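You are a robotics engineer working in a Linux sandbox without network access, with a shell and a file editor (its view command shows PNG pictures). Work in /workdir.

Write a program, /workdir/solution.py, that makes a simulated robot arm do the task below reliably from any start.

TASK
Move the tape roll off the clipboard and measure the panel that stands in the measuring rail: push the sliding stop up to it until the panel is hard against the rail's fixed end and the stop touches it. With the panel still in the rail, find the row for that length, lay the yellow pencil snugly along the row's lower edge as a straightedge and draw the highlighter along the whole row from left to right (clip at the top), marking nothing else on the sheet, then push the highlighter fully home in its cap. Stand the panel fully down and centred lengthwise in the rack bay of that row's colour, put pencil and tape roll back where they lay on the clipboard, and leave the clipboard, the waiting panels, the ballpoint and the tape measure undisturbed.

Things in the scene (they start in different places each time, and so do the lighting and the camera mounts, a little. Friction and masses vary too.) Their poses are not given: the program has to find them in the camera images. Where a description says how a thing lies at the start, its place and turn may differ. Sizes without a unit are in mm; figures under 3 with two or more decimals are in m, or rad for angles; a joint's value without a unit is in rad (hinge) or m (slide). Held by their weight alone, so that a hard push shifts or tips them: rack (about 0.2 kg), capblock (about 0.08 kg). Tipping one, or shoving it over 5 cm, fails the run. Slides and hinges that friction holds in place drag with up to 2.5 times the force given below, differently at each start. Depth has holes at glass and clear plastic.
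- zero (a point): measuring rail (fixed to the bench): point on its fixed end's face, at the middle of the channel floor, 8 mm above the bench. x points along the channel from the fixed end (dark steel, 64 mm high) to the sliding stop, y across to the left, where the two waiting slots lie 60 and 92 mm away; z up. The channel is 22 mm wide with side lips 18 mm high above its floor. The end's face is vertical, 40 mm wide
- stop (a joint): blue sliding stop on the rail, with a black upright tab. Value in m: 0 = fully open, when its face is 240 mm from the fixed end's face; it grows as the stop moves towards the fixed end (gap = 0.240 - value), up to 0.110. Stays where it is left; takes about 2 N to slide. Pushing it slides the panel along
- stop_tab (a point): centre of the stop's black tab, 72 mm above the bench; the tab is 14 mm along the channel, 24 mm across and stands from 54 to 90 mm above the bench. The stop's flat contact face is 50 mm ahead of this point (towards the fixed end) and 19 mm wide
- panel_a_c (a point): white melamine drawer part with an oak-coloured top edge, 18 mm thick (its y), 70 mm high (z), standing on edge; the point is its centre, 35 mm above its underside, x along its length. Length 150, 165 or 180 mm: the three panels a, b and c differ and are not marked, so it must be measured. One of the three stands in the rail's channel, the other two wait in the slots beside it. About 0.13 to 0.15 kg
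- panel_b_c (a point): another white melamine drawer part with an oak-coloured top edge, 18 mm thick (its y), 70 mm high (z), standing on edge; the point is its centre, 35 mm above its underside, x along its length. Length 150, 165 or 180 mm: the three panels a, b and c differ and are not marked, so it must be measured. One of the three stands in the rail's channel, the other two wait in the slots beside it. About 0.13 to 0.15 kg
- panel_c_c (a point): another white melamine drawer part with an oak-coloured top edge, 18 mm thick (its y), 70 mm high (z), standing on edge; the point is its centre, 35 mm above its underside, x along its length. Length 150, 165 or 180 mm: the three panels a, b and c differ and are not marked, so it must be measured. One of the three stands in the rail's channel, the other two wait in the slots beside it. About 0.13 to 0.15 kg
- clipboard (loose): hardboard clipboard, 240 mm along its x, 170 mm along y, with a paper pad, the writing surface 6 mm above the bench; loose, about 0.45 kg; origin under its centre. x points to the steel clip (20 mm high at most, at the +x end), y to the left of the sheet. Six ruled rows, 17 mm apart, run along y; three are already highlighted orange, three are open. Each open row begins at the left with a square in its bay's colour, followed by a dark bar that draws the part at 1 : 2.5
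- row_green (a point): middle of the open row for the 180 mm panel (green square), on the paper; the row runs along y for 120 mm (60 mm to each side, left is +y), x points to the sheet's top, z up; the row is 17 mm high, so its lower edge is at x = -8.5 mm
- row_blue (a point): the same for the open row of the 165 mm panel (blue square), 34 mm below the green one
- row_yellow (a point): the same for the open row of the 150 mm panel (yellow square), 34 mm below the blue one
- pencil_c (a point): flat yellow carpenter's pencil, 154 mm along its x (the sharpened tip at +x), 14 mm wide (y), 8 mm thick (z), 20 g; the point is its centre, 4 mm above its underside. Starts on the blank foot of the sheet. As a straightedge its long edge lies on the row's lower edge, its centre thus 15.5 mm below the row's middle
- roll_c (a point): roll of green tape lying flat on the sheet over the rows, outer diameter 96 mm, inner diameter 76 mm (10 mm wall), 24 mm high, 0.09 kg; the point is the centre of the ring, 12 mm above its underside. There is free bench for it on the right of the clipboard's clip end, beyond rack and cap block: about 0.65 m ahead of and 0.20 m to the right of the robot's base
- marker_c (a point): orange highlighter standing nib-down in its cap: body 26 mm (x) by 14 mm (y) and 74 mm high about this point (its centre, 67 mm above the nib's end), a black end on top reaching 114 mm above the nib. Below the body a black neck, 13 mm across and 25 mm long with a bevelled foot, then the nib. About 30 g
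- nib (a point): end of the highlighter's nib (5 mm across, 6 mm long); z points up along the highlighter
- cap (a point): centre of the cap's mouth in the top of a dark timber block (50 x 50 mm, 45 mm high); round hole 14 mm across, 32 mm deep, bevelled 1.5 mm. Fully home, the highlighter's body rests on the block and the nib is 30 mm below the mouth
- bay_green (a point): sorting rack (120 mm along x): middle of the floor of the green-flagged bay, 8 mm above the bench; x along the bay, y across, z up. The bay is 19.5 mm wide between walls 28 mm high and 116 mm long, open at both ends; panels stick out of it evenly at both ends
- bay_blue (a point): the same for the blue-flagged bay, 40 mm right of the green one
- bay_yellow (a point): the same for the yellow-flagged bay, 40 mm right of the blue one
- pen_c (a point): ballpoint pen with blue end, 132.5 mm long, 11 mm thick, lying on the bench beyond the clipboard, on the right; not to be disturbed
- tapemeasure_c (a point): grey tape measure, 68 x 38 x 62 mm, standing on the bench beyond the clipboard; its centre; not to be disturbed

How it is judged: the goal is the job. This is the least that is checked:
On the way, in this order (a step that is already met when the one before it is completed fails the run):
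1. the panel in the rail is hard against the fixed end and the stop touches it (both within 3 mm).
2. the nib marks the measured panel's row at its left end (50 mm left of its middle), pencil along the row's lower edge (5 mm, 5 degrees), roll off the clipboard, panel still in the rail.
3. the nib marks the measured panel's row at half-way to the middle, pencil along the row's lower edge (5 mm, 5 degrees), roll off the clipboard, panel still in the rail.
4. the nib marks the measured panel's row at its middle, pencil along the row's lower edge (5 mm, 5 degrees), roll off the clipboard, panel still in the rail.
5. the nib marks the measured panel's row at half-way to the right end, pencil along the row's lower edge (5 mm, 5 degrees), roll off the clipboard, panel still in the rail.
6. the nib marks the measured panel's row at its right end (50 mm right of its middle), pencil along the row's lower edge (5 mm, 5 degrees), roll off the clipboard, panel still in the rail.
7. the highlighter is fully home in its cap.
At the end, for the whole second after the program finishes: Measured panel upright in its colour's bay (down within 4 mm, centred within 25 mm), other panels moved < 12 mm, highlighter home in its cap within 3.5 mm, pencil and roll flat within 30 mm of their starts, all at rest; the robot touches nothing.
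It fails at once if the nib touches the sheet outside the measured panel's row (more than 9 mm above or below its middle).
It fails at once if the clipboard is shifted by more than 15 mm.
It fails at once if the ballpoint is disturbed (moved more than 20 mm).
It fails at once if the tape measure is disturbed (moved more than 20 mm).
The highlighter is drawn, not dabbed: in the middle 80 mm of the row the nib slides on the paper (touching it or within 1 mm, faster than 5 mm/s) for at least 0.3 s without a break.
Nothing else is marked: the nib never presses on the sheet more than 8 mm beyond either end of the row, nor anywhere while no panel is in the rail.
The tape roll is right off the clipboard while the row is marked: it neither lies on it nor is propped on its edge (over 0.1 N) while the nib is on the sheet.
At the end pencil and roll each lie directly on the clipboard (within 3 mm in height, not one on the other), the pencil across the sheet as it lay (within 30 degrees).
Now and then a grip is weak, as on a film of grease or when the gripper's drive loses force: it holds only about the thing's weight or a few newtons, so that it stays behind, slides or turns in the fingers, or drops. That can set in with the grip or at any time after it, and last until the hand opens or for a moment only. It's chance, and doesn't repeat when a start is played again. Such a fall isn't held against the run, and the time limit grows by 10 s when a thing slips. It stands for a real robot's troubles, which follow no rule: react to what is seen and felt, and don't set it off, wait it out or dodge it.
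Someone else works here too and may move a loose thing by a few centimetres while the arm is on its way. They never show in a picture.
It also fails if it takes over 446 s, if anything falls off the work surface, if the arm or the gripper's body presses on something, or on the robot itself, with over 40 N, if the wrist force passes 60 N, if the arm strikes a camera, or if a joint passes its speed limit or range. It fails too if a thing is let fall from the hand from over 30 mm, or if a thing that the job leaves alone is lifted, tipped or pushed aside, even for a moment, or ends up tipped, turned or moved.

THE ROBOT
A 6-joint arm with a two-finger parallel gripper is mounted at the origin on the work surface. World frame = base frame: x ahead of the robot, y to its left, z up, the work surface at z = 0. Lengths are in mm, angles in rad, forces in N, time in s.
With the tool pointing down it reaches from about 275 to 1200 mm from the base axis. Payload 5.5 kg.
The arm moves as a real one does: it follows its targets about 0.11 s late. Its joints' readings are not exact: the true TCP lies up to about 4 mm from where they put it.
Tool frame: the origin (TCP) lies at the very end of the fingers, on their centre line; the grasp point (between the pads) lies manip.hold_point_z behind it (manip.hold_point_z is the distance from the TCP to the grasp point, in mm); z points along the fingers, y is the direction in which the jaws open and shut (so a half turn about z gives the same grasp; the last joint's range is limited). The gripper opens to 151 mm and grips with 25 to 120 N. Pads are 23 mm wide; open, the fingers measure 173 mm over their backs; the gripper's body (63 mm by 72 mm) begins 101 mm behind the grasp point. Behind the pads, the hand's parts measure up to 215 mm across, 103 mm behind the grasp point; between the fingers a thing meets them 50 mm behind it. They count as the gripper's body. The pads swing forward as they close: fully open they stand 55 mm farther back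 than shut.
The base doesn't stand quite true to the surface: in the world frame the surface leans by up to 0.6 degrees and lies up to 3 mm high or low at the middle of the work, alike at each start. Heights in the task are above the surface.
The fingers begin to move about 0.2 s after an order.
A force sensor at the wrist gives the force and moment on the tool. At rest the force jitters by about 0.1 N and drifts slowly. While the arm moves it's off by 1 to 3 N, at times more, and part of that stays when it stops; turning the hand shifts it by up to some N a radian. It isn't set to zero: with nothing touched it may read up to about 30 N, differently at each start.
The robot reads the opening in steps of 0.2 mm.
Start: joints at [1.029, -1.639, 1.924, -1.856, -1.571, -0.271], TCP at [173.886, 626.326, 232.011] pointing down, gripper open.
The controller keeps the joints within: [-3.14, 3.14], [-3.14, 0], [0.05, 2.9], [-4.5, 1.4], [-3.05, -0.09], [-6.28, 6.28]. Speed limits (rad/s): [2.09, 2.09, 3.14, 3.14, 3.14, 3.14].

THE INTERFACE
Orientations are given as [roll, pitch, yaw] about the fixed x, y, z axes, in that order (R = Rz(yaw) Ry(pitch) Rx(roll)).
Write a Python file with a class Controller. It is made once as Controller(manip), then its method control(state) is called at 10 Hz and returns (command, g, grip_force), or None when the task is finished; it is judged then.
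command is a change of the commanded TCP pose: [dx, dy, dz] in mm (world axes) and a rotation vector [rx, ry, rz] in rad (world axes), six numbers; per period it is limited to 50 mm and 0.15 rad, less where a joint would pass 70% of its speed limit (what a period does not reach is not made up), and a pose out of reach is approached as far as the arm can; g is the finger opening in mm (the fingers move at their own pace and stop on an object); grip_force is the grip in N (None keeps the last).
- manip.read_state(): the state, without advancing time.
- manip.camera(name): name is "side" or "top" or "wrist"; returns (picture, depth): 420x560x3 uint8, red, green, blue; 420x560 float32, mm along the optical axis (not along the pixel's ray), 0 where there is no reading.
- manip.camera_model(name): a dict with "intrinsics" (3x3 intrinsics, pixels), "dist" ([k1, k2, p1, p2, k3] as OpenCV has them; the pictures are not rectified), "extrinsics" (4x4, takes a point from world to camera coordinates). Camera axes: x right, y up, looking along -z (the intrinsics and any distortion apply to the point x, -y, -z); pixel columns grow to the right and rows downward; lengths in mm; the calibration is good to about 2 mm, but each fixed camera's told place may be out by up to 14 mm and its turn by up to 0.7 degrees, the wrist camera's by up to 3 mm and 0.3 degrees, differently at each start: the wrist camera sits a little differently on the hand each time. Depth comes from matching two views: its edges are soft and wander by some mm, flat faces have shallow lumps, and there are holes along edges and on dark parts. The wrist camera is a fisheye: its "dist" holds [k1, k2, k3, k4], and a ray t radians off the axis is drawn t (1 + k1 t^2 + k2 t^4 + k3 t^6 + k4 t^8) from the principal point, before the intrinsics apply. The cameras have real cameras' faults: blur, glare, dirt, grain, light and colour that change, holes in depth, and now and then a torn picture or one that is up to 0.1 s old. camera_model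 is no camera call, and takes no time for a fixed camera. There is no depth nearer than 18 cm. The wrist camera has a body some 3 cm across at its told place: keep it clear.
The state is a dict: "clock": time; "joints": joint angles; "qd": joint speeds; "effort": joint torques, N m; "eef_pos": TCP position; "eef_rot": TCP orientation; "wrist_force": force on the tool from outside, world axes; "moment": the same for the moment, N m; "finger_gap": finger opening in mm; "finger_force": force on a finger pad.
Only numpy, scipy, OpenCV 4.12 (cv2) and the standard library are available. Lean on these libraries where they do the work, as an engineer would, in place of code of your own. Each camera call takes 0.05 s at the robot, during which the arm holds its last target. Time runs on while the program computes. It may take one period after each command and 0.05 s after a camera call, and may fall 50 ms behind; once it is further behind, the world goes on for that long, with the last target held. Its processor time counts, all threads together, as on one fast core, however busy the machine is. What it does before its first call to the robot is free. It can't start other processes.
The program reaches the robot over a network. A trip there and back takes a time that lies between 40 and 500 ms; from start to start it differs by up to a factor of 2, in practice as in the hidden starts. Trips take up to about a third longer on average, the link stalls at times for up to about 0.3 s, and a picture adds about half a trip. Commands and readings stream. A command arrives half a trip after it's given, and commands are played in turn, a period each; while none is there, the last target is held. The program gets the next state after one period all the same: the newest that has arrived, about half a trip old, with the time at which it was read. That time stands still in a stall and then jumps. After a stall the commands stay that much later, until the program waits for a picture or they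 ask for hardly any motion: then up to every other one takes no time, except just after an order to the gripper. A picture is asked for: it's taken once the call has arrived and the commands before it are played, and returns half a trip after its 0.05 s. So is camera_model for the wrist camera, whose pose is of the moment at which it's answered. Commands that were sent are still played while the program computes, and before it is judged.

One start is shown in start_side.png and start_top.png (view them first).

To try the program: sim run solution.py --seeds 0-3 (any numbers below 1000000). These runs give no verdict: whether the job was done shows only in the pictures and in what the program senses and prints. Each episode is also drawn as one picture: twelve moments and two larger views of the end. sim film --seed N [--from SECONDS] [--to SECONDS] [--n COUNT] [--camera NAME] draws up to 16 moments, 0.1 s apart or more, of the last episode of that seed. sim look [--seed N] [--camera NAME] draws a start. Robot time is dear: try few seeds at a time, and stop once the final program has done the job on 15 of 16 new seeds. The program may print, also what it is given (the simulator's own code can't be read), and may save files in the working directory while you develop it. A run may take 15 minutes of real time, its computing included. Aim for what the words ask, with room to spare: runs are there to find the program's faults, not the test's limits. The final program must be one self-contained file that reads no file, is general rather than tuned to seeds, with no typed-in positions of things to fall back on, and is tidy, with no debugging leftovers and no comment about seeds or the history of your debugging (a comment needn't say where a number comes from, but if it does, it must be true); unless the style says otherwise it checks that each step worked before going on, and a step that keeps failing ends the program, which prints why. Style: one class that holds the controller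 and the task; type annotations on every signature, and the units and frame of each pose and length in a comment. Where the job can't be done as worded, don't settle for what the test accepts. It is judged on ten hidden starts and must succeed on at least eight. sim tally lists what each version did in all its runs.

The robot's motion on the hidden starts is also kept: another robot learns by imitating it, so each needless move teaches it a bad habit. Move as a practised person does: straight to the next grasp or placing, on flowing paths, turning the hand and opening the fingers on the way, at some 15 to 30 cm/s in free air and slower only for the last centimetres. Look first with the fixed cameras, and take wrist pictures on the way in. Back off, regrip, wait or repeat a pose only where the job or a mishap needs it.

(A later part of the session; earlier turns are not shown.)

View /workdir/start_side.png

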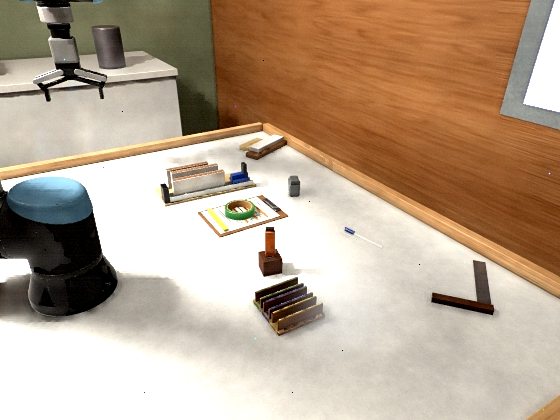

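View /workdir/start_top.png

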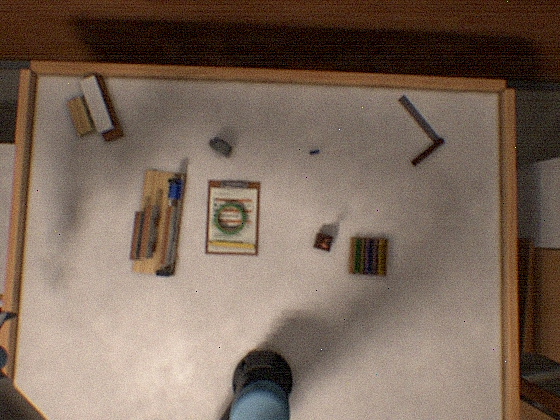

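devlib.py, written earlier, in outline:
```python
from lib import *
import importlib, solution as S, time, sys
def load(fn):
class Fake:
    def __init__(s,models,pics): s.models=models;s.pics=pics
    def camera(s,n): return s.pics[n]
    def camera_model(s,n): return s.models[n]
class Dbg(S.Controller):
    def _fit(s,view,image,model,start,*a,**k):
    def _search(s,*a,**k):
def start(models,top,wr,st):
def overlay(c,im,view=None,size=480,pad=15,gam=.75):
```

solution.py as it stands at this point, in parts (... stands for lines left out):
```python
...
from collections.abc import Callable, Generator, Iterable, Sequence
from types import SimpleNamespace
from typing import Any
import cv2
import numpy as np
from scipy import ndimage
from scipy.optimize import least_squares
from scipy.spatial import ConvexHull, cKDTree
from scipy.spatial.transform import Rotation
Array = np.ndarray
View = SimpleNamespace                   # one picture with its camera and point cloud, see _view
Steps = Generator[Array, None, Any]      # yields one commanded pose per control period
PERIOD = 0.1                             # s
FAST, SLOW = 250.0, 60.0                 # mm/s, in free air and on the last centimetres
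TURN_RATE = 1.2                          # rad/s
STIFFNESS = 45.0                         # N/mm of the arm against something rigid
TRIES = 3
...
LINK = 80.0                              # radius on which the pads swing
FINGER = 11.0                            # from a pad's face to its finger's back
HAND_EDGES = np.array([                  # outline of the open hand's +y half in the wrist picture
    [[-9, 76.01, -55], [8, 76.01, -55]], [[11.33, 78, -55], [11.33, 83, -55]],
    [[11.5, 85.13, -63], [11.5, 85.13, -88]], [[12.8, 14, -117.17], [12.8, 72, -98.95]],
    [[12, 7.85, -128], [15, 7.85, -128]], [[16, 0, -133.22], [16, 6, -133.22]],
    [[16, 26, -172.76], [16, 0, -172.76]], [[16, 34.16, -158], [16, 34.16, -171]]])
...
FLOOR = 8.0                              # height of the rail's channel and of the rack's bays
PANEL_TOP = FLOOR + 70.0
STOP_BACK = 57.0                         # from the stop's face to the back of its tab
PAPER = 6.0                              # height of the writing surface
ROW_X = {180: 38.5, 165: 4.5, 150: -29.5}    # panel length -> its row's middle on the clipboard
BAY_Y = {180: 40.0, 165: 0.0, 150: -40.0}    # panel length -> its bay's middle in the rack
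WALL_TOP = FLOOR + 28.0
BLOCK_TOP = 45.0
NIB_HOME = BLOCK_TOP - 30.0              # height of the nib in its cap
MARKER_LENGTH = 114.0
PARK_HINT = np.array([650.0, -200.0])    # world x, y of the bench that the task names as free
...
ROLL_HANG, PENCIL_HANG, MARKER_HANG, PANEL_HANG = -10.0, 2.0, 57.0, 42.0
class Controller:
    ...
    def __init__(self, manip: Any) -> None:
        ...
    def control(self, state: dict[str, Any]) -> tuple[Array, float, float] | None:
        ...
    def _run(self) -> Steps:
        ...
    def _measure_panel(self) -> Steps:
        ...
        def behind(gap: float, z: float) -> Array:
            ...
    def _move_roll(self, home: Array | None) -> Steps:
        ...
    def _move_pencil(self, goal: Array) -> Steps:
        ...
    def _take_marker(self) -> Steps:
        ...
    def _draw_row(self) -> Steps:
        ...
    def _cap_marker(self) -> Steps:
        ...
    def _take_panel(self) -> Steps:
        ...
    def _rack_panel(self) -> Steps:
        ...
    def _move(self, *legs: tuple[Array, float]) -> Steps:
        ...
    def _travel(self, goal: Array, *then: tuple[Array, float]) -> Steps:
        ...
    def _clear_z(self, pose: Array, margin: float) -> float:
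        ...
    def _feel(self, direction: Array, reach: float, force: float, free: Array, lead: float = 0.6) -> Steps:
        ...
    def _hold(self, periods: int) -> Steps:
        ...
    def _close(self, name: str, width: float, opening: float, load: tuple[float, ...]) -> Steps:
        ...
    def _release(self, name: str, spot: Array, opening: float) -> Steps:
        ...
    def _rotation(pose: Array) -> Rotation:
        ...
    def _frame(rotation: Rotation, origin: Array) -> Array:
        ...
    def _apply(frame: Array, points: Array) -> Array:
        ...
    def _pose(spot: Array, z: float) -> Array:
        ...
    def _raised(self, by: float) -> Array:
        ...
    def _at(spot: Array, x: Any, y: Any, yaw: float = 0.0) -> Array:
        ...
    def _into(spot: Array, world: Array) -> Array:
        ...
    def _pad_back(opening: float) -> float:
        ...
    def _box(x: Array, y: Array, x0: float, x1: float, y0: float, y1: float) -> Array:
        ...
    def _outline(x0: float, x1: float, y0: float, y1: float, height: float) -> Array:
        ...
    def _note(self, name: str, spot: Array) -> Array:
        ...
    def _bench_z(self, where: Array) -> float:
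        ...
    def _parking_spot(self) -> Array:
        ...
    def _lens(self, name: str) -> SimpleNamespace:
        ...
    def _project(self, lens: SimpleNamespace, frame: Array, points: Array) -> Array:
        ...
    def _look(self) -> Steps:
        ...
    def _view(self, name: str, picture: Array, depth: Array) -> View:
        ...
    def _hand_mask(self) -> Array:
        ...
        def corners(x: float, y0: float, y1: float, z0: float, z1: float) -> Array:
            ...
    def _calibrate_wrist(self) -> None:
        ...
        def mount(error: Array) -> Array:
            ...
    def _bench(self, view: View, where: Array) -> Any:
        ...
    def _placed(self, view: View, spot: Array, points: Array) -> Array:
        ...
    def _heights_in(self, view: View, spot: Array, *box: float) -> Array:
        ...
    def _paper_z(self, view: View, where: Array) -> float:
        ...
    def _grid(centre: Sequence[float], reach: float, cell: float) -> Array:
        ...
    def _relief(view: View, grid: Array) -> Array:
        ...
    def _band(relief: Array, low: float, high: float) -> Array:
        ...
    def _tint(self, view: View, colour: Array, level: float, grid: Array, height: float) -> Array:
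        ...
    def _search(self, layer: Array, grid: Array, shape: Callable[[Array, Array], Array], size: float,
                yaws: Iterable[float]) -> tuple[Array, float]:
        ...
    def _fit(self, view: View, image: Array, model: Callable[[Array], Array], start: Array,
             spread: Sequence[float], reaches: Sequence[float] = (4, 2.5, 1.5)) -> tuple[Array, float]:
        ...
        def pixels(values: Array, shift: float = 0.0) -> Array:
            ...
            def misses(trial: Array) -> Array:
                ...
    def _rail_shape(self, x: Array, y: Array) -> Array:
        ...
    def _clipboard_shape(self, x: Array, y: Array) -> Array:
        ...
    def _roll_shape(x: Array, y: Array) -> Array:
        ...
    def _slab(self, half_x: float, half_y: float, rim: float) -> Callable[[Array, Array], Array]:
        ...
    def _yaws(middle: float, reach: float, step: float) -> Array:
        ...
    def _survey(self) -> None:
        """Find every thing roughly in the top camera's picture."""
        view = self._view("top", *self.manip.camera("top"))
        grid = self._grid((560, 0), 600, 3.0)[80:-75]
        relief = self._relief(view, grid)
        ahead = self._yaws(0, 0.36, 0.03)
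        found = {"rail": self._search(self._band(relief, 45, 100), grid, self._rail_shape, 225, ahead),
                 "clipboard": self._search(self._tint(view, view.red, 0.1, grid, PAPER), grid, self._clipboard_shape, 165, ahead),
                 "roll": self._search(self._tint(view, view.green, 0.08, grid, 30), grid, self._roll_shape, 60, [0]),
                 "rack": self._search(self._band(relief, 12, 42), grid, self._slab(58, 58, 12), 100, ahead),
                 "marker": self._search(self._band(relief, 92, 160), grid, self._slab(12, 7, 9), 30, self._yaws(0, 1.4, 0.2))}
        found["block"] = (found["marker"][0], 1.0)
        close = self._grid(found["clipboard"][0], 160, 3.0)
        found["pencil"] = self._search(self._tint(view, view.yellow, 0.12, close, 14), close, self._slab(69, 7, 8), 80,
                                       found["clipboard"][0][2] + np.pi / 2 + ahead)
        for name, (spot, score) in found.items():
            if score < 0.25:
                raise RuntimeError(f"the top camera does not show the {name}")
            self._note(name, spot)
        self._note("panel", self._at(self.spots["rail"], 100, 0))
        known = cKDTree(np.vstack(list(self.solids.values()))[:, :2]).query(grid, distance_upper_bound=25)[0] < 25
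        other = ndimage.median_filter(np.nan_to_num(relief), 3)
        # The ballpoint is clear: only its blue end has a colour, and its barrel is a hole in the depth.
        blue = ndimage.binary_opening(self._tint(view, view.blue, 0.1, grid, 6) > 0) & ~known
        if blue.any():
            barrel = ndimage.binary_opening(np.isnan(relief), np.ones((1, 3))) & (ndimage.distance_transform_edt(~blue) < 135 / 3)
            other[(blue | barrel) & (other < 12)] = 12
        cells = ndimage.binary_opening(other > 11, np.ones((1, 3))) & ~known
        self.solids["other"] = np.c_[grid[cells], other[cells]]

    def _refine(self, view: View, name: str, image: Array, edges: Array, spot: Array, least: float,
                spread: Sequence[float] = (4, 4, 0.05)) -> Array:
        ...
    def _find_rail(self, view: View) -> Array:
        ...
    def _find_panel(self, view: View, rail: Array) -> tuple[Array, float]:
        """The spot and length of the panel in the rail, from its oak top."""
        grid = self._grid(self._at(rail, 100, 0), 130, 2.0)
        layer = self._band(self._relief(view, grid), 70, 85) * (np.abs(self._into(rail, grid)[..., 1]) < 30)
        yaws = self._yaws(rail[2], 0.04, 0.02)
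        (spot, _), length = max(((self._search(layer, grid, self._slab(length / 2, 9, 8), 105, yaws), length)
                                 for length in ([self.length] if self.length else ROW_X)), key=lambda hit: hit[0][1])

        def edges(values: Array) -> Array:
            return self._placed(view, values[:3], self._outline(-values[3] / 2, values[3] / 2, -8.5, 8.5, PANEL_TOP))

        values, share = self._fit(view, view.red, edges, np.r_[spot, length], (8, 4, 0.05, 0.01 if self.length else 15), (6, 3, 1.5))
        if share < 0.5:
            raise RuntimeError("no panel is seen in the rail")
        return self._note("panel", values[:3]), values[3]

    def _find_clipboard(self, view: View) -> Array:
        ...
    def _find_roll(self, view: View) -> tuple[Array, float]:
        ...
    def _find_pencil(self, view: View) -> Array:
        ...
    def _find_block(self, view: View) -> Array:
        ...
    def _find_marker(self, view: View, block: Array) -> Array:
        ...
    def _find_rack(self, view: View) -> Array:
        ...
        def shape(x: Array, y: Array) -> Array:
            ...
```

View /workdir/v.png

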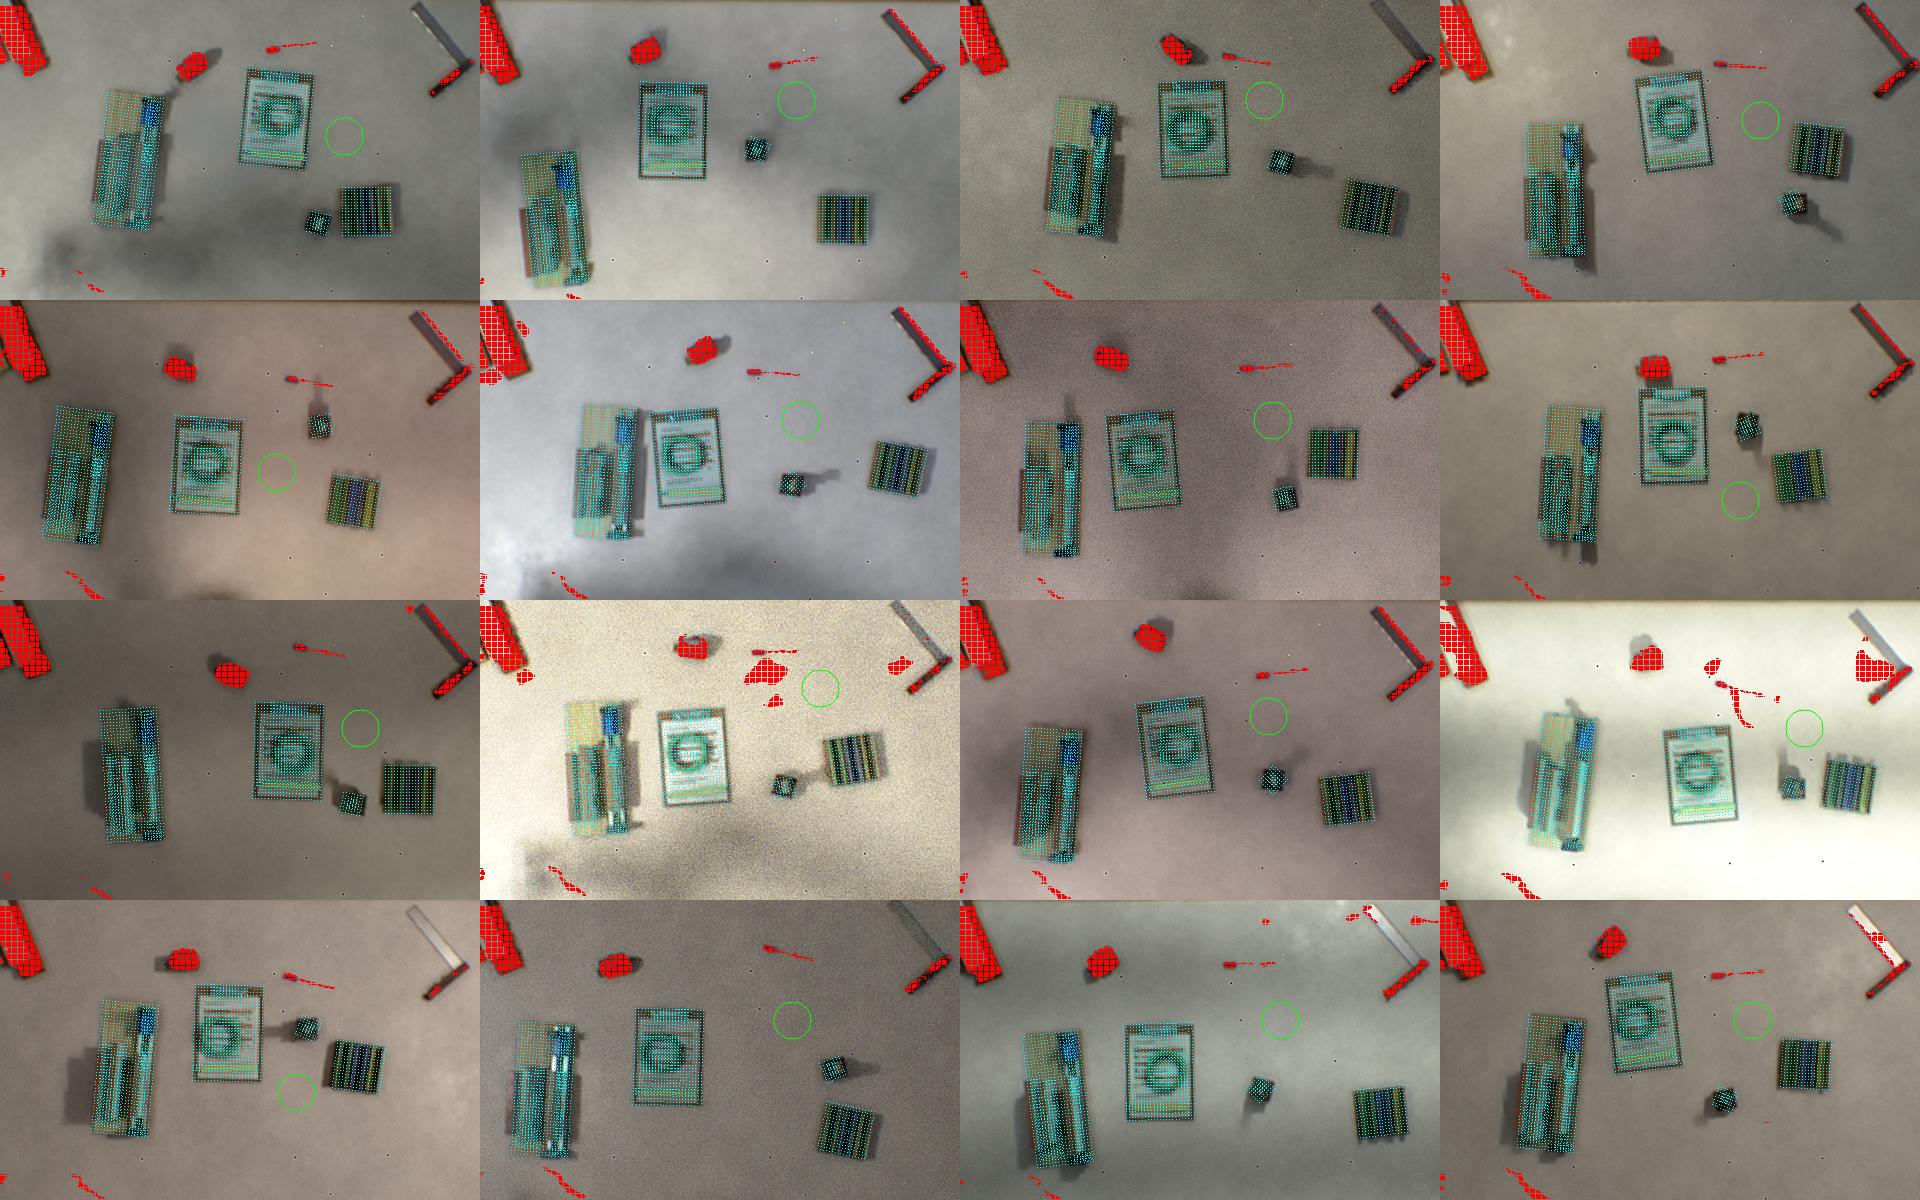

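```bash
cd /workdir; sed -i 's/cells = ndimage.binary_opening(other > 11, np.ones((1, 3))) & ~known/cells = ndimage.binary_opening(other > 11, np.ones((1, 3))) \& (other < 140) \& ~known/' solution.py
cat > t1.py <<'E'
from devlib import *
o=pickle.load(open('d/w_0.pk','rb'));V=o['views'];s=V['start']
c=start(dict(top=o['top'][2],wrist=s[2]),o['top'][:2],s[:2],s[3]);c._survey();ims=[]
def go(n,*fs):
    v=V[n];c.pose=v[4];c.opening=v[5];c.state=v[3];c.draws=[];t=time.time();view=c._view('wrist',v[0],v[1]);print(n,c.levels[-1]*[1,1,1,1e3,1e3],c._bench(view,np.array([426,-93.])),round(time.time()-t,2))
    for f in fs:
        c.info=[];t=time.time()
        try: r=f(view)
        except RuntimeError as e: r=e
        print('  ',r,c.info,round(time.time()-t,2))
    if c.draws: ims.append(overlay(c,v[0],view,600))
go('rail90',c._find_rail,lambda v:c._find_panel(v,c.spots['rail']))
go('rail0',c._find_rail)
for n in('roll0','roll90'): go(n,c._find_clipboard,c._find_roll,c._find_pencil,lambda v:c._paper_z(v,c.spots['clipboard'])-c._bench(v,c.spots['clipboard']))
go('mk',c._find_block,lambda v:c._find_marker(v,c.spots['block']),c._find_rack)
go('rack',c._find_rack);go('bench');go('touch');print(c._bench_z(np.array([426,-93.])))
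save('v.png',tile(ims,3))
E
python3 t1.py
```

View /workdir/v.png

```text
rail90 [571.832 314.75    2.741 -14.996   1.187] 4.444171308065518 0.03
   [391.238 244.32   -0.118] ['search 0.63', 'search 0.56', 'search 0.59', 'search 0.62', 'fit 0.89 d[ 0.11  0.73  0.   -0.09]', 'fit 1.00 d[ 3.29  0.93 -0.  ]'] 0.18
   (array([524.03 , 227.292,  -0.116]), np.float64(226.08096706150417)) ['search 0.57', 'search 0.60', 'search 0.64', 'fit 0.75 d[51.49 -5.25  0.   76.08]'] 0.08
rail0 [567.313 234.047   2.427 -11.733   7.767] 1.5452313770866604 0.03
   the rail is not where it seemed to be ['search 0.73', 'search 0.48', 'search 0.52', 'search 0.57', 'fit 0.75 d[  1.36  -1.08   0.03 -13.77]', 'fit 0.00 d[-0.97  0.03  0.  ]'] 0.18
roll0 [719.328 -90.275  -0.967 -13.468   8.675] 2.9596044683411717 0.03
   [643.467 -93.34   -0.093] ['search 0.56', 'fit 0.94 d[ 0.47  0.66 -0.  ]'] 0.08
   (array([648.328, -98.445,  -0.   ]), np.float64(5.770393270518486)) ['search 0.78', 'fit 1.00 d[ 0.33 -0.45 -0.  ]'] 0.02
   [556.651 -89.188   1.485] ['search 0.48', 'fit 0.79 d[-0.35 -0.19  0.  ]'] 0.09
   6.104293787152538 [] 0.0
roll90 [613.275 -39.672   0.284 -16.143   1.673] 3.218002532550783 0.03
   [643.098 -93.808  -0.091] ['search 0.62', 'fit 0.97 d[-0.37 -0.47  0.  ]'] 0.07
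   (array([647.474, -98.433,  -0.   ]), np.float64(5.513364328130706)) ['search 0.65', 'fit 1.00 d[-0.85  0.01 -0.  ]'] 0.02
   [553.39  -98.571   1.494] ['search 0.67', 'fit 1.00 d[0.74 0.62 0.01]'] 0.08
   6.1038479533675725 [] 0.0
mk [ 445.328 -192.275    0.869  -14.672   10.733] 2.2181938605689027 0.03
   [ 384.377 -193.894   -0.299] ['search 0.68', 'fit 0.83 d[-0.12 -0.39  0.  ]'] 0.08
   [ 384.377 -193.894   -0.336] ['search 0.66', 'fit 0.54 d[-0.48 -1.36 -0.09]'] 0.07
   [ 414.495 -315.184    0.092] ['search 0.70', 'fit 0.88 d[-0.    1.32 -0.01]'] 0.13
rack [ 485.235 -310.618   -0.239  -14.51    10.704] 2.9503677637312657 0.03
   [ 414.488 -315.496    0.091] ['search 0.60', 'fit 0.78 d[-0.01  1.19 -0.02]'] 0.14
bench [509.328 -90.275   0.696 -13.97    9.327] 1.8344816327636262 0.03
touch [509.328 -90.275  -0.285 -14.092  10.114] 0.8617007140452864 0.03
1.2568162198114796
```

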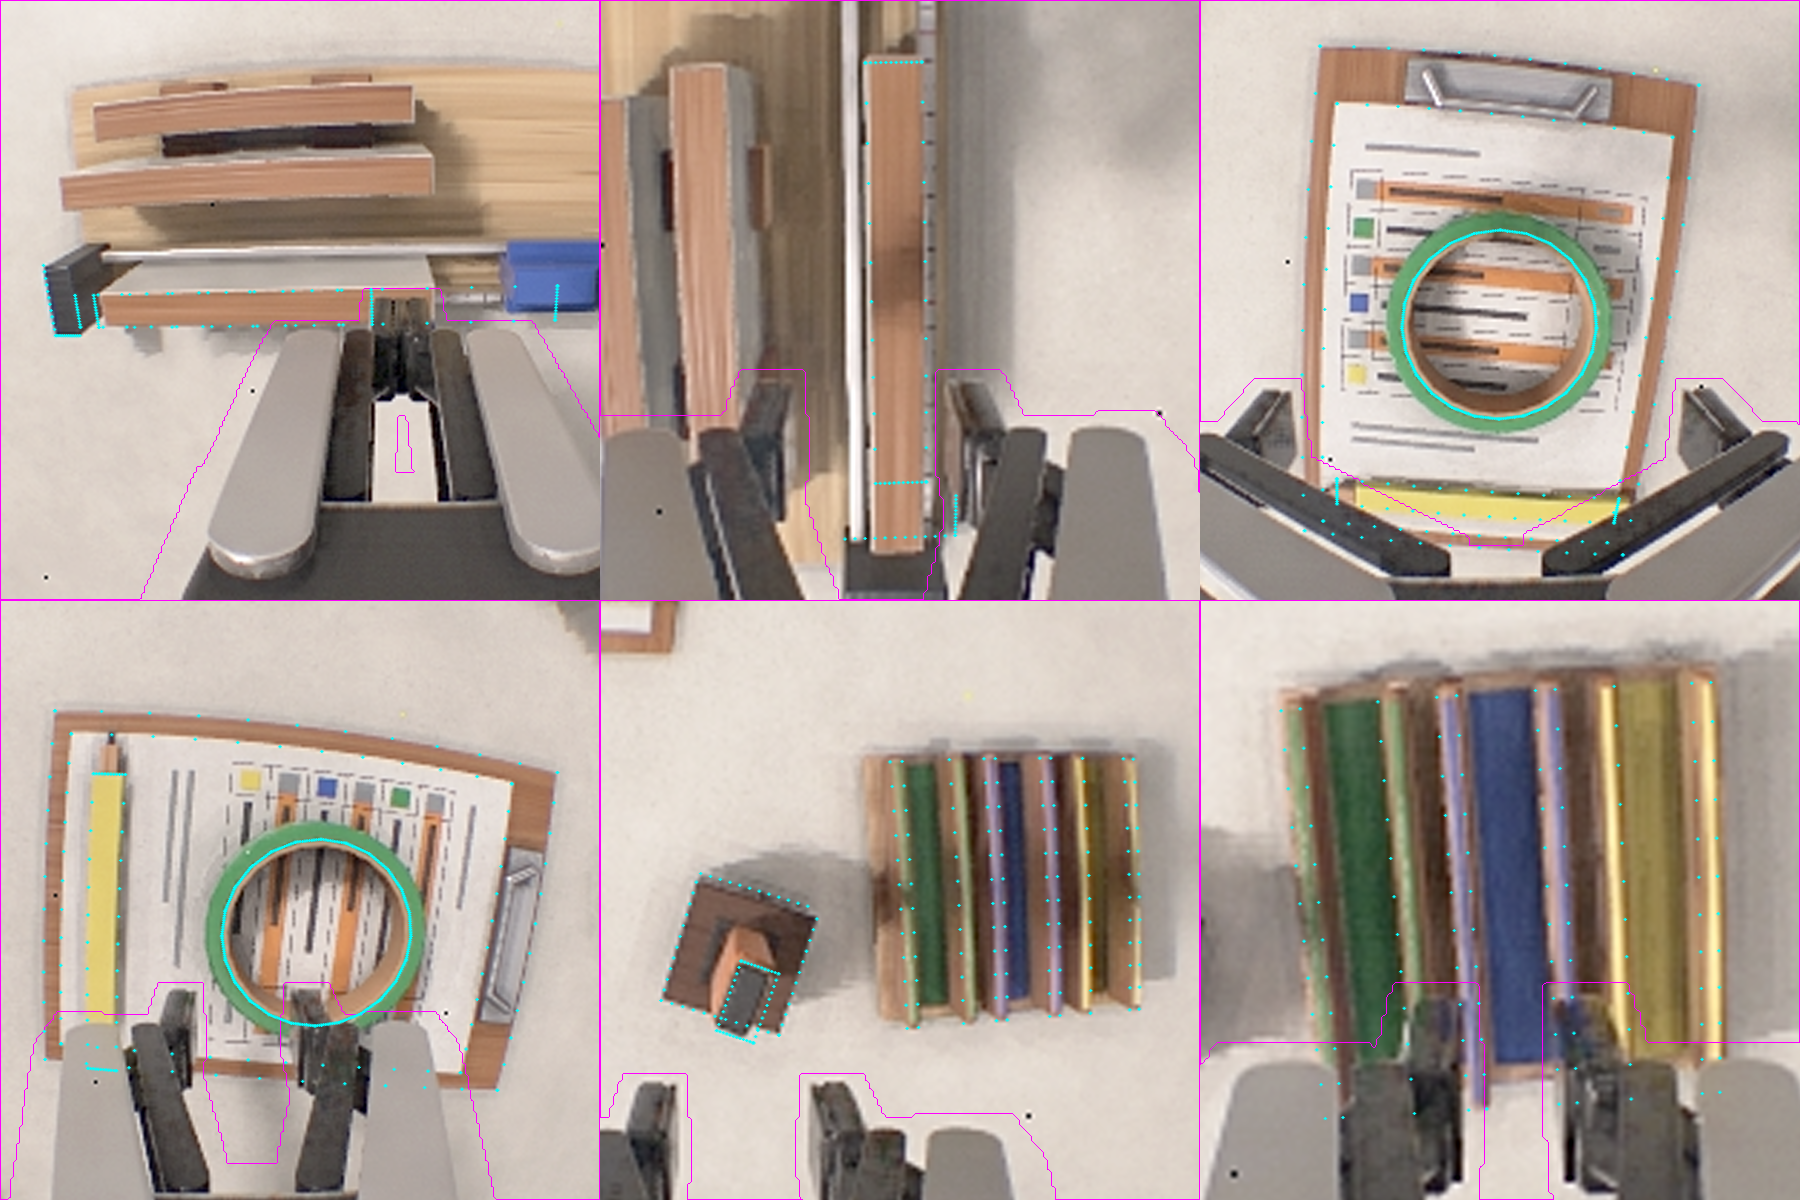

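```bash
cd /workdir; python3 - <<'E'
s=open('solution.py').read()
a=s.index('        grid = self._grid(self._at(rail, 100, 0), 130, 2.0)');b=s.index('        def edges(values: Array) -> Array:\n            return self._placed(view, values[:3]')
s=s[:a]+'''        grid = self._grid(self._at(rail, 100, 0), 130, 2.0)
        layer = self._band(self._relief(view, grid), 70, 85)
        spot, _ = self._search(layer * (np.abs(self._into(rail, grid)[..., 1]) < 30), grid, self._slab(70, 9, 8), 85,
                               self._yaws(rail[2], 0.04, 0.02))
        x, y = np.moveaxis(self._into(spot, grid), -1, 0)
        x, votes = x[np.abs(y) < 6], layer[np.abs(y) < 6]
        _, middle, length = max((votes[np.abs(x - middle) < length / 2].sum(), middle, length)
                                for length in ([self.length] if self.length else ROW_X) for middle in range(-30, 31))
        spot = self._at(spot, middle, 0)

'''+s[b:]
s=s.replace("(8, 4, 0.05, 0.01 if self.length else 15), (6, 3, 1.5))","(3, 3, 0.05, 0.01 if self.length else 3))")
open('solution.py','w').write(s)
E
cat > run.sh <<'E'
#!/bin/bash
cd /workdir; cat solution.py dev_tail.py $2 > dev.py
sim run dev.py --seeds $1 > last.txt 2>&1
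python3 - <<'P'
import re,os
t=open('/workdir/last.txt').read()
for m in re.finditer(r'seed (\d+): (?:(?!seed \d+:).)*?LOG (\S+)',t,re.S):
    if os.path.exists(m[2]+'.pk'): os.rename(m[2]+'.pk',f'/workdir/d/e_{m[1]}.pk')
P
grep -v -e LOG -e printed: last.txt | sed 's/(forces smoothed.*limit)//'
E
chmod +x run.sh; time ./run.sh 0-0
```

```text
seed 0: ran (72.61 s, 0.62 s of it while the program computed)
  peaks : {'wrist_N': 4.56, 'joint_speed': 0.22}
    Stopped: the stop met no resistance
seed 0 drawn, picture: /workdir/pics/film_19_0.png
1 run

real	1m19.011s
user	0m0.068s
sys	0m0.014s
```

```bash
cd /workdir; cat > pl.py <<'E'
from devlib import *
o=load(f'd/e_{sys.argv[1]}.pk');t0,t1=float(sys.argv[2]),float(sys.argv[3]);k=int(sys.argv[4]) if len(sys.argv)>4 else 1
for st,p,g,w in o['log'][::k]:
    if t0<=st['clock']<=t1: print('%.2f'%st['clock'],np.round(p[:4],2),np.round(st['eef_pos']-p[:3],2),np.round(st['wrist_force'],1),'g%.0f %.1f f%.1f'%(g,st['finger_gap'],st['finger_force']),'/'.join(w))
E
python3 pl.py 0 0 30 4
```

View /workdir/pics/film_19_0.png

```text
0.00 [176.6  623.24 231.2    1.3 ] [-2.72  3.06  0.79] [ 2.3  4.3 -7.2] g0 150.8 f0.0 _measure_panel/_travel/_move
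1.96 [230.95 562.05 215.5    1.32] [-56.01  63.09  16.21] [ 2.2  4.6 -7.3] g0 150.8 f0.0 _measure_panel/_travel/_move
2.36 [296.16 488.62 196.65   1.35] [-77.08  87.21  22.43] [ 1.6  5.  -7.6] g0 103.2 f0.0 _measure_panel/_travel/_move
2.76 [361.38 415.19 177.8    1.37] [-77.12  87.27  22.42] [ 3.   5.7 -8.4] g0 35.1 f0.0 _measure_panel/_travel/_move
3.16 [426.59 341.76 158.96   1.4 ] [-77.11  87.32  22.46] [ 1.6  4.5 -7.9] g0 0.0 f0.0 _measure_panel/_travel/_move
3.56 [491.8  268.33 140.11   1.42] [-77.18  87.36  22.39] [ 2.5  3.3 -7.7] g0 -0.0 f0.0 _measure_panel/_travel/_move
3.96 [552.41 200.08 122.6    1.45] [-72.57  82.24  21.08] [ 1.6  5.2 -7.5] g0 -0.0 f0.0 _measure_panel/_travel/_move
4.36 [561.39 189.97 120.     1.45] [-18.53  21.17   5.45] [ 2.1  4.  -8. ] g0 0.0 f0.0 _measure_panel/_look/_hold
5.32 [598.55 194.52 117.8    1.45] [-37.12  -4.52   2.23] [ 1.4  4.5 -7.2] g0 0.0 f0.0 _measure_panel/_move
5.72 [691.79 205.73 108.38   1.46] [-107.48  -12.86   10.41] [ 1.   3.4 -6.6] g0 -0.0 f0.0 _measure_panel/_move
6.12 [705.63 207.45  74.45   1.46] [-30.69  -3.7   37.66] [ 1.9  4.7 -6.8] g0 0.0 f0.0 _measure_panel/_move
6.52 [682.37 210.14  73.52   1.46] [25.28 -2.98  5.11] [ 1.5  3.9 -8.2] g0 0.0 f0.0 _measure_panel/_move
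6.92 [658.53 212.9   73.52   1.46] [28.88 -3.32  0.07] [ 4.5  4.1 -8. ] g0 -0.0 f1.3 _measure_panel/_move
7.32 [636.05 215.51  73.52   1.46] [27.75 -3.1   0.24] [ 4.3  4.9 -7. ] g0 -0.0 f1.1 _measure_panel/_move
7.72 [625.8  216.69  73.52   1.46] [14.93 -1.57  0.4 ] [ 5.   5.3 -6.6] g0 -0.0 f1.5 _measure_panel/_move
8.12 [624.96 216.79  73.52   1.46] [ 2.72 -0.17  0.37] [ 4.5  5.1 -6. ] g0 -0.0 f1.4 _measure_panel/_feel
8.52 [624.87 216.8   73.52   1.46] [0.61 0.06 0.38] [ 4.5  4.8 -6.1] g0 -0.0 f1.4 _measure_panel/_feel
8.92 [624.81 216.81  73.52   1.46] [0.61 0.08 0.38] [ 4.5  4.8 -5.9] g0 -0.0 f1.3 _measure_panel/_feel
9.32 [624.76 216.81  73.52   1.46] [0.61 0.06 0.4 ] [ 4.5  4.8 -6. ] g0 -0.0 f1.4 _measure_panel/_feel
9.72 [624.72 216.82  73.52   1.46] [0.61 0.06 0.39] [ 4.6  4.8 -5.9] g0 -0.0 f1.4 _measure_panel/_feel
10.12 [624.65 216.83  73.52   1.46] [0.61 0.05 0.38] [ 4.9  4.7 -5.8] g0 -0.0 f1.4 _measure_panel/_feel
10.52 [624.61 216.83  73.52   1.46] [0.61 0.06 0.4 ] [ 4.6  4.9 -5.9] g0 -0.0 f1.4 _measure_panel/_feel
10.92 [624.51 216.84  73.52   1.46] [0.61 0.09 0.39] [ 4.7  4.8 -5.8] g0 -0.0 f1.4 _measure_panel/_feel
11.32 [624.46 216.85  73.52   1.46] [0.61 0.06 0.38] [ 4.5  4.7 -6. ] g0 -0.0 f1.4 _measure_panel/_feel
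11.72 [624.39 216.86  73.52   1.46] [0.62 0.06 0.41] [ 4.5  4.9 -5.9] g0 -0.0 f1.4 _measure_panel/_feel
12.12 [624.35 216.86  73.52   1.46] [0.63 0.08 0.45] [ 4.8  4.9 -6. ] g0 -0.0 f1.4 _measure_panel/_feel
12.52 [624.29 216.87  73.52   1.46] [0.61 0.07 0.43] [ 4.8  4.8 -6.2] g0 -0.0 f1.4 _measure_panel/_feel
12.92 [624.25 216.87  73.52   1.46] [0.61 0.05 0.41] [ 4.6  4.9 -6. ] g0 -0.0 f1.4 _measure_panel/_feel
13.32 [624.17 216.88  73.52   1.46] [0.65 0.06 0.44] [ 4.9  4.7 -5.9] g0 -0.0 f1.4 _measure_panel/_feel
13.72 [624.08 216.89  73.52   1.46] [0.61 0.06 0.38] [ 4.5  4.9 -5.9] g0 -0.0 f1.4 _measure_panel/_feel
14.12 [624.03 216.9   73.52   1.46] [0.62 0.05 0.39] [ 4.7  4.7 -5.8] g0 -0.0 f1.4 _measure_panel/_feel
14.52 [623.96 216.91  73.52   1.46] [0.61 0.06 0.39] [ 4.4  5.  -5.9] g0 -0.0 f1.3 _measure_panel/_feel
14.92 [623.9  216.91  73.52   1.46] [0.63 0.04 0.4 ] [ 4.8  4.8 -6. ] g0 -0.0 f1.4 _measure_panel/_feel
15.32 [623.84 216.92  73.52   1.46] [0.61 0.08 0.41] [ 4.7  4.8 -5.8] g0 -0.0 f1.4 _measure_panel/_feel
15.72 [623.8  216.93  73.52   1.46] [0.61 0.06 0.41] [ 4.7  4.9 -5.9] g0 -0.0 f1.3 _measure_panel/_feel
16.12 [623.74 216.93  73.52   1.46] [0.64 0.07 0.44] [ 4.6  5.  -6.1] g0 -0.0 f1.4 _measure_panel/_feel
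16.52 [623.67 216.94  73.52   1.46] [0.61 0.07 0.4 ] [ 4.4  5.  -5.6] g0 -0.0 f1.4 _measure_panel/_feel
16.92 [623.6  216.95  73.52   1.46] [0.61 0.05 0.4 ] [ 4.6  5.  -5.8] g0 -0.0 f1.4 _measure_panel/_feel
17.32 [623.54 216.96  73.52   1.46] [0.61 0.05 0.41] [ 4.8  4.8 -6. ] g0 -0.0 f1.4 _measure_panel/_feel
17.72 [623.5  216.96  73.52   1.46] [0.61 0.06 0.4 ] [ 4.3  5.3 -6.1] g0 -0.0 f1.4 _measure_panel/_feel
18.12 [623.44 216.97  73.52   1.46] [0.63 0.09 0.42] [ 4.7  5.  -5.9] g0 -0.0 f1.4 _measure_panel/_feel
18.52 [623.37 216.98  73.52   1.46] [0.61 0.05 0.41] [ 4.6  4.8 -5.9] g0 -0.0 f1.4 _measure_panel/_feel
18.92 [623.31 216.98  73.52   1.46] [0.61 0.07 0.38] [ 4.5  5.  -6. ] g0 -0.0 f1.4 _measure_panel/_feel
19.32 [623.29 216.98  73.52   1.46] [0.61 0.06 0.42] [ 4.7  4.8 -6.1] g0 -0.0 f1.4 _measure_panel/_feel
19.72 [623.2  217.    73.52   1.46] [0.63 0.06 0.37] [ 4.6  4.9 -5.8] g0 -0.0 f1.4 _measure_panel/_feel
20.12 [623.15 217.    73.52   1.46] [0.61 0.06 0.42] [ 4.5  4.9 -5.8] g0 -0.0 f1.4 _measure_panel/_feel
20.52 [623.11 217.01  73.52   1.46] [0.61 0.09 0.41] [ 4.6  4.9 -5.9] g0 -0.0 f1.3 _measure_panel/_feel
20.92 [623.06 217.01  73.52   1.46] [0.61 0.07 0.39] [ 4.4  5.1 -5.9] g0 -0.0 f1.4 _measure_panel/_feel
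21.32 [623.03 217.02  73.52   1.46] [0.61 0.04 0.41] [ 5.   5.1 -6.6] g0 -0.0 f1.6 _measure_panel/_feel
21.72 [623.03 217.02  73.52   1.46] [0.63 0.06 0.4 ] [ 5.6  5.  -6.4] g0 -0.0 f1.7 _measure_panel/_feel
22.12 [622.97 217.02  73.52   1.46] [0.69 0.05 0.45] [ 5.6  4.9 -6.5] g0 -0.0 f1.8 _measure_panel/_feel
22.52 [622.97 217.02  73.52   1.46] [0.64 0.07 0.43] [ 5.9  5.2 -6.9] g0 -0.0 f2.0 _measure_panel/_feel
22.92 [622.94 217.03  73.52   1.46] [0.67 0.05 0.42] [ 6.  5. -7.] g0 -0.0 f2.0 _measure_panel/_feel
23.32 [622.94 217.03  73.52   1.46] [0.65 0.09 0.44] [ 6.2  5.1 -7.1] g0 -0.0 f2.1 _measure_panel/_feel
23.72 [622.94 217.03  73.52   1.46] [0.67 0.07 0.43] [ 6.1  5.2 -7.2] g0 -0.0 f2.1 _measure_panel/_feel
24.12 [622.94 217.03  73.52   1.46] [0.68 0.08 0.47] [ 6.2  5.2 -7. ] g0 -0.0 f2.1 _measure_panel/_feel
24.52 [622.94 217.03  73.52   1.46] [0.69 0.08 0.46] [ 6.1  5.  -7.1] g0 -0.0 f2.1 _measure_panel/_feel
24.92 [622.94 217.03  73.52   1.46] [0.65 0.03 0.42] [ 6.1  5.  -7.2] g0 -0.0 f2.1 _measure_panel/_feel
25.32 [622.93 217.03  73.52   1.46] [0.62 0.06 0.42] [ 6.3  5.  -7.3] g0 -0.0 f2.1 _measure_panel/_feel
25.72 [622.93 217.03  73.52   1.46] [0.67 0.06 0.44] [ 6.   5.3 -7.4] g0 -0.0 f2.1 _measure_panel/_feel
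26.12 [622.93 217.03  73.52   1.46] [0.65 0.07 0.4 ] [ 6.1  5.  -7.2] g0 -0.0 f2.1 _measure_panel/_feel
26.52 [622.93 217.03  73.52   1.46] [0.66 0.07 0.44] [ 6.1  5.1 -7.2] g0 -0.0 f2.1 _measure_panel/_feel
26.92 [622.93 217.03  73.52   1.46] [0.66 0.03 0.43] [ 6.3  5.  -7.3] g0 -0.0 f2.1 _measure_panel/_feel
27.32 [622.93 217.03  73.52   1.46] [0.67 0.05 0.41] [ 6.2  5.  -7.2] g0 -0.0 f2.1 _measure_panel/_feel
27.72 [622.93 217.03  73.52   1.46] [0.66 0.06 0.42] [ 6.3  5.  -7.4] g0 -0.0 f2.1 _measure_panel/_feel
28.12 [622.93 217.03  73.52   1.46] [0.64 0.08 0.42] [ 6.   5.  -7.2] g0 -0.0 f2.1 _measure_panel/_feel
28.52 [622.93 217.03  73.52   1.46] [0.64 0.04 0.43] [ 6.2  4.8 -7.1] g0 -0.0 f2.1 _measure_panel/_feel
28.92 [622.93 217.03  73.52   1.46] [0.64 0.08 0.41] [ 6.1  4.8 -7.3] g0 -0.0 f2.1 _measure_panel/_feel
29.32 [622.93 217.03  73.52   1.46] [0.7  0.03 0.48] [ 6.3  5.  -7.1] g0 -0.0 f2.1 _measure_panel/_feel
29.72 [622.93 217.03  73.52   1.46] [0.65 0.05 0.44] [ 6.1  4.9 -7.2] g0 -0.0 f2.1 _measure_panel/_feel
```

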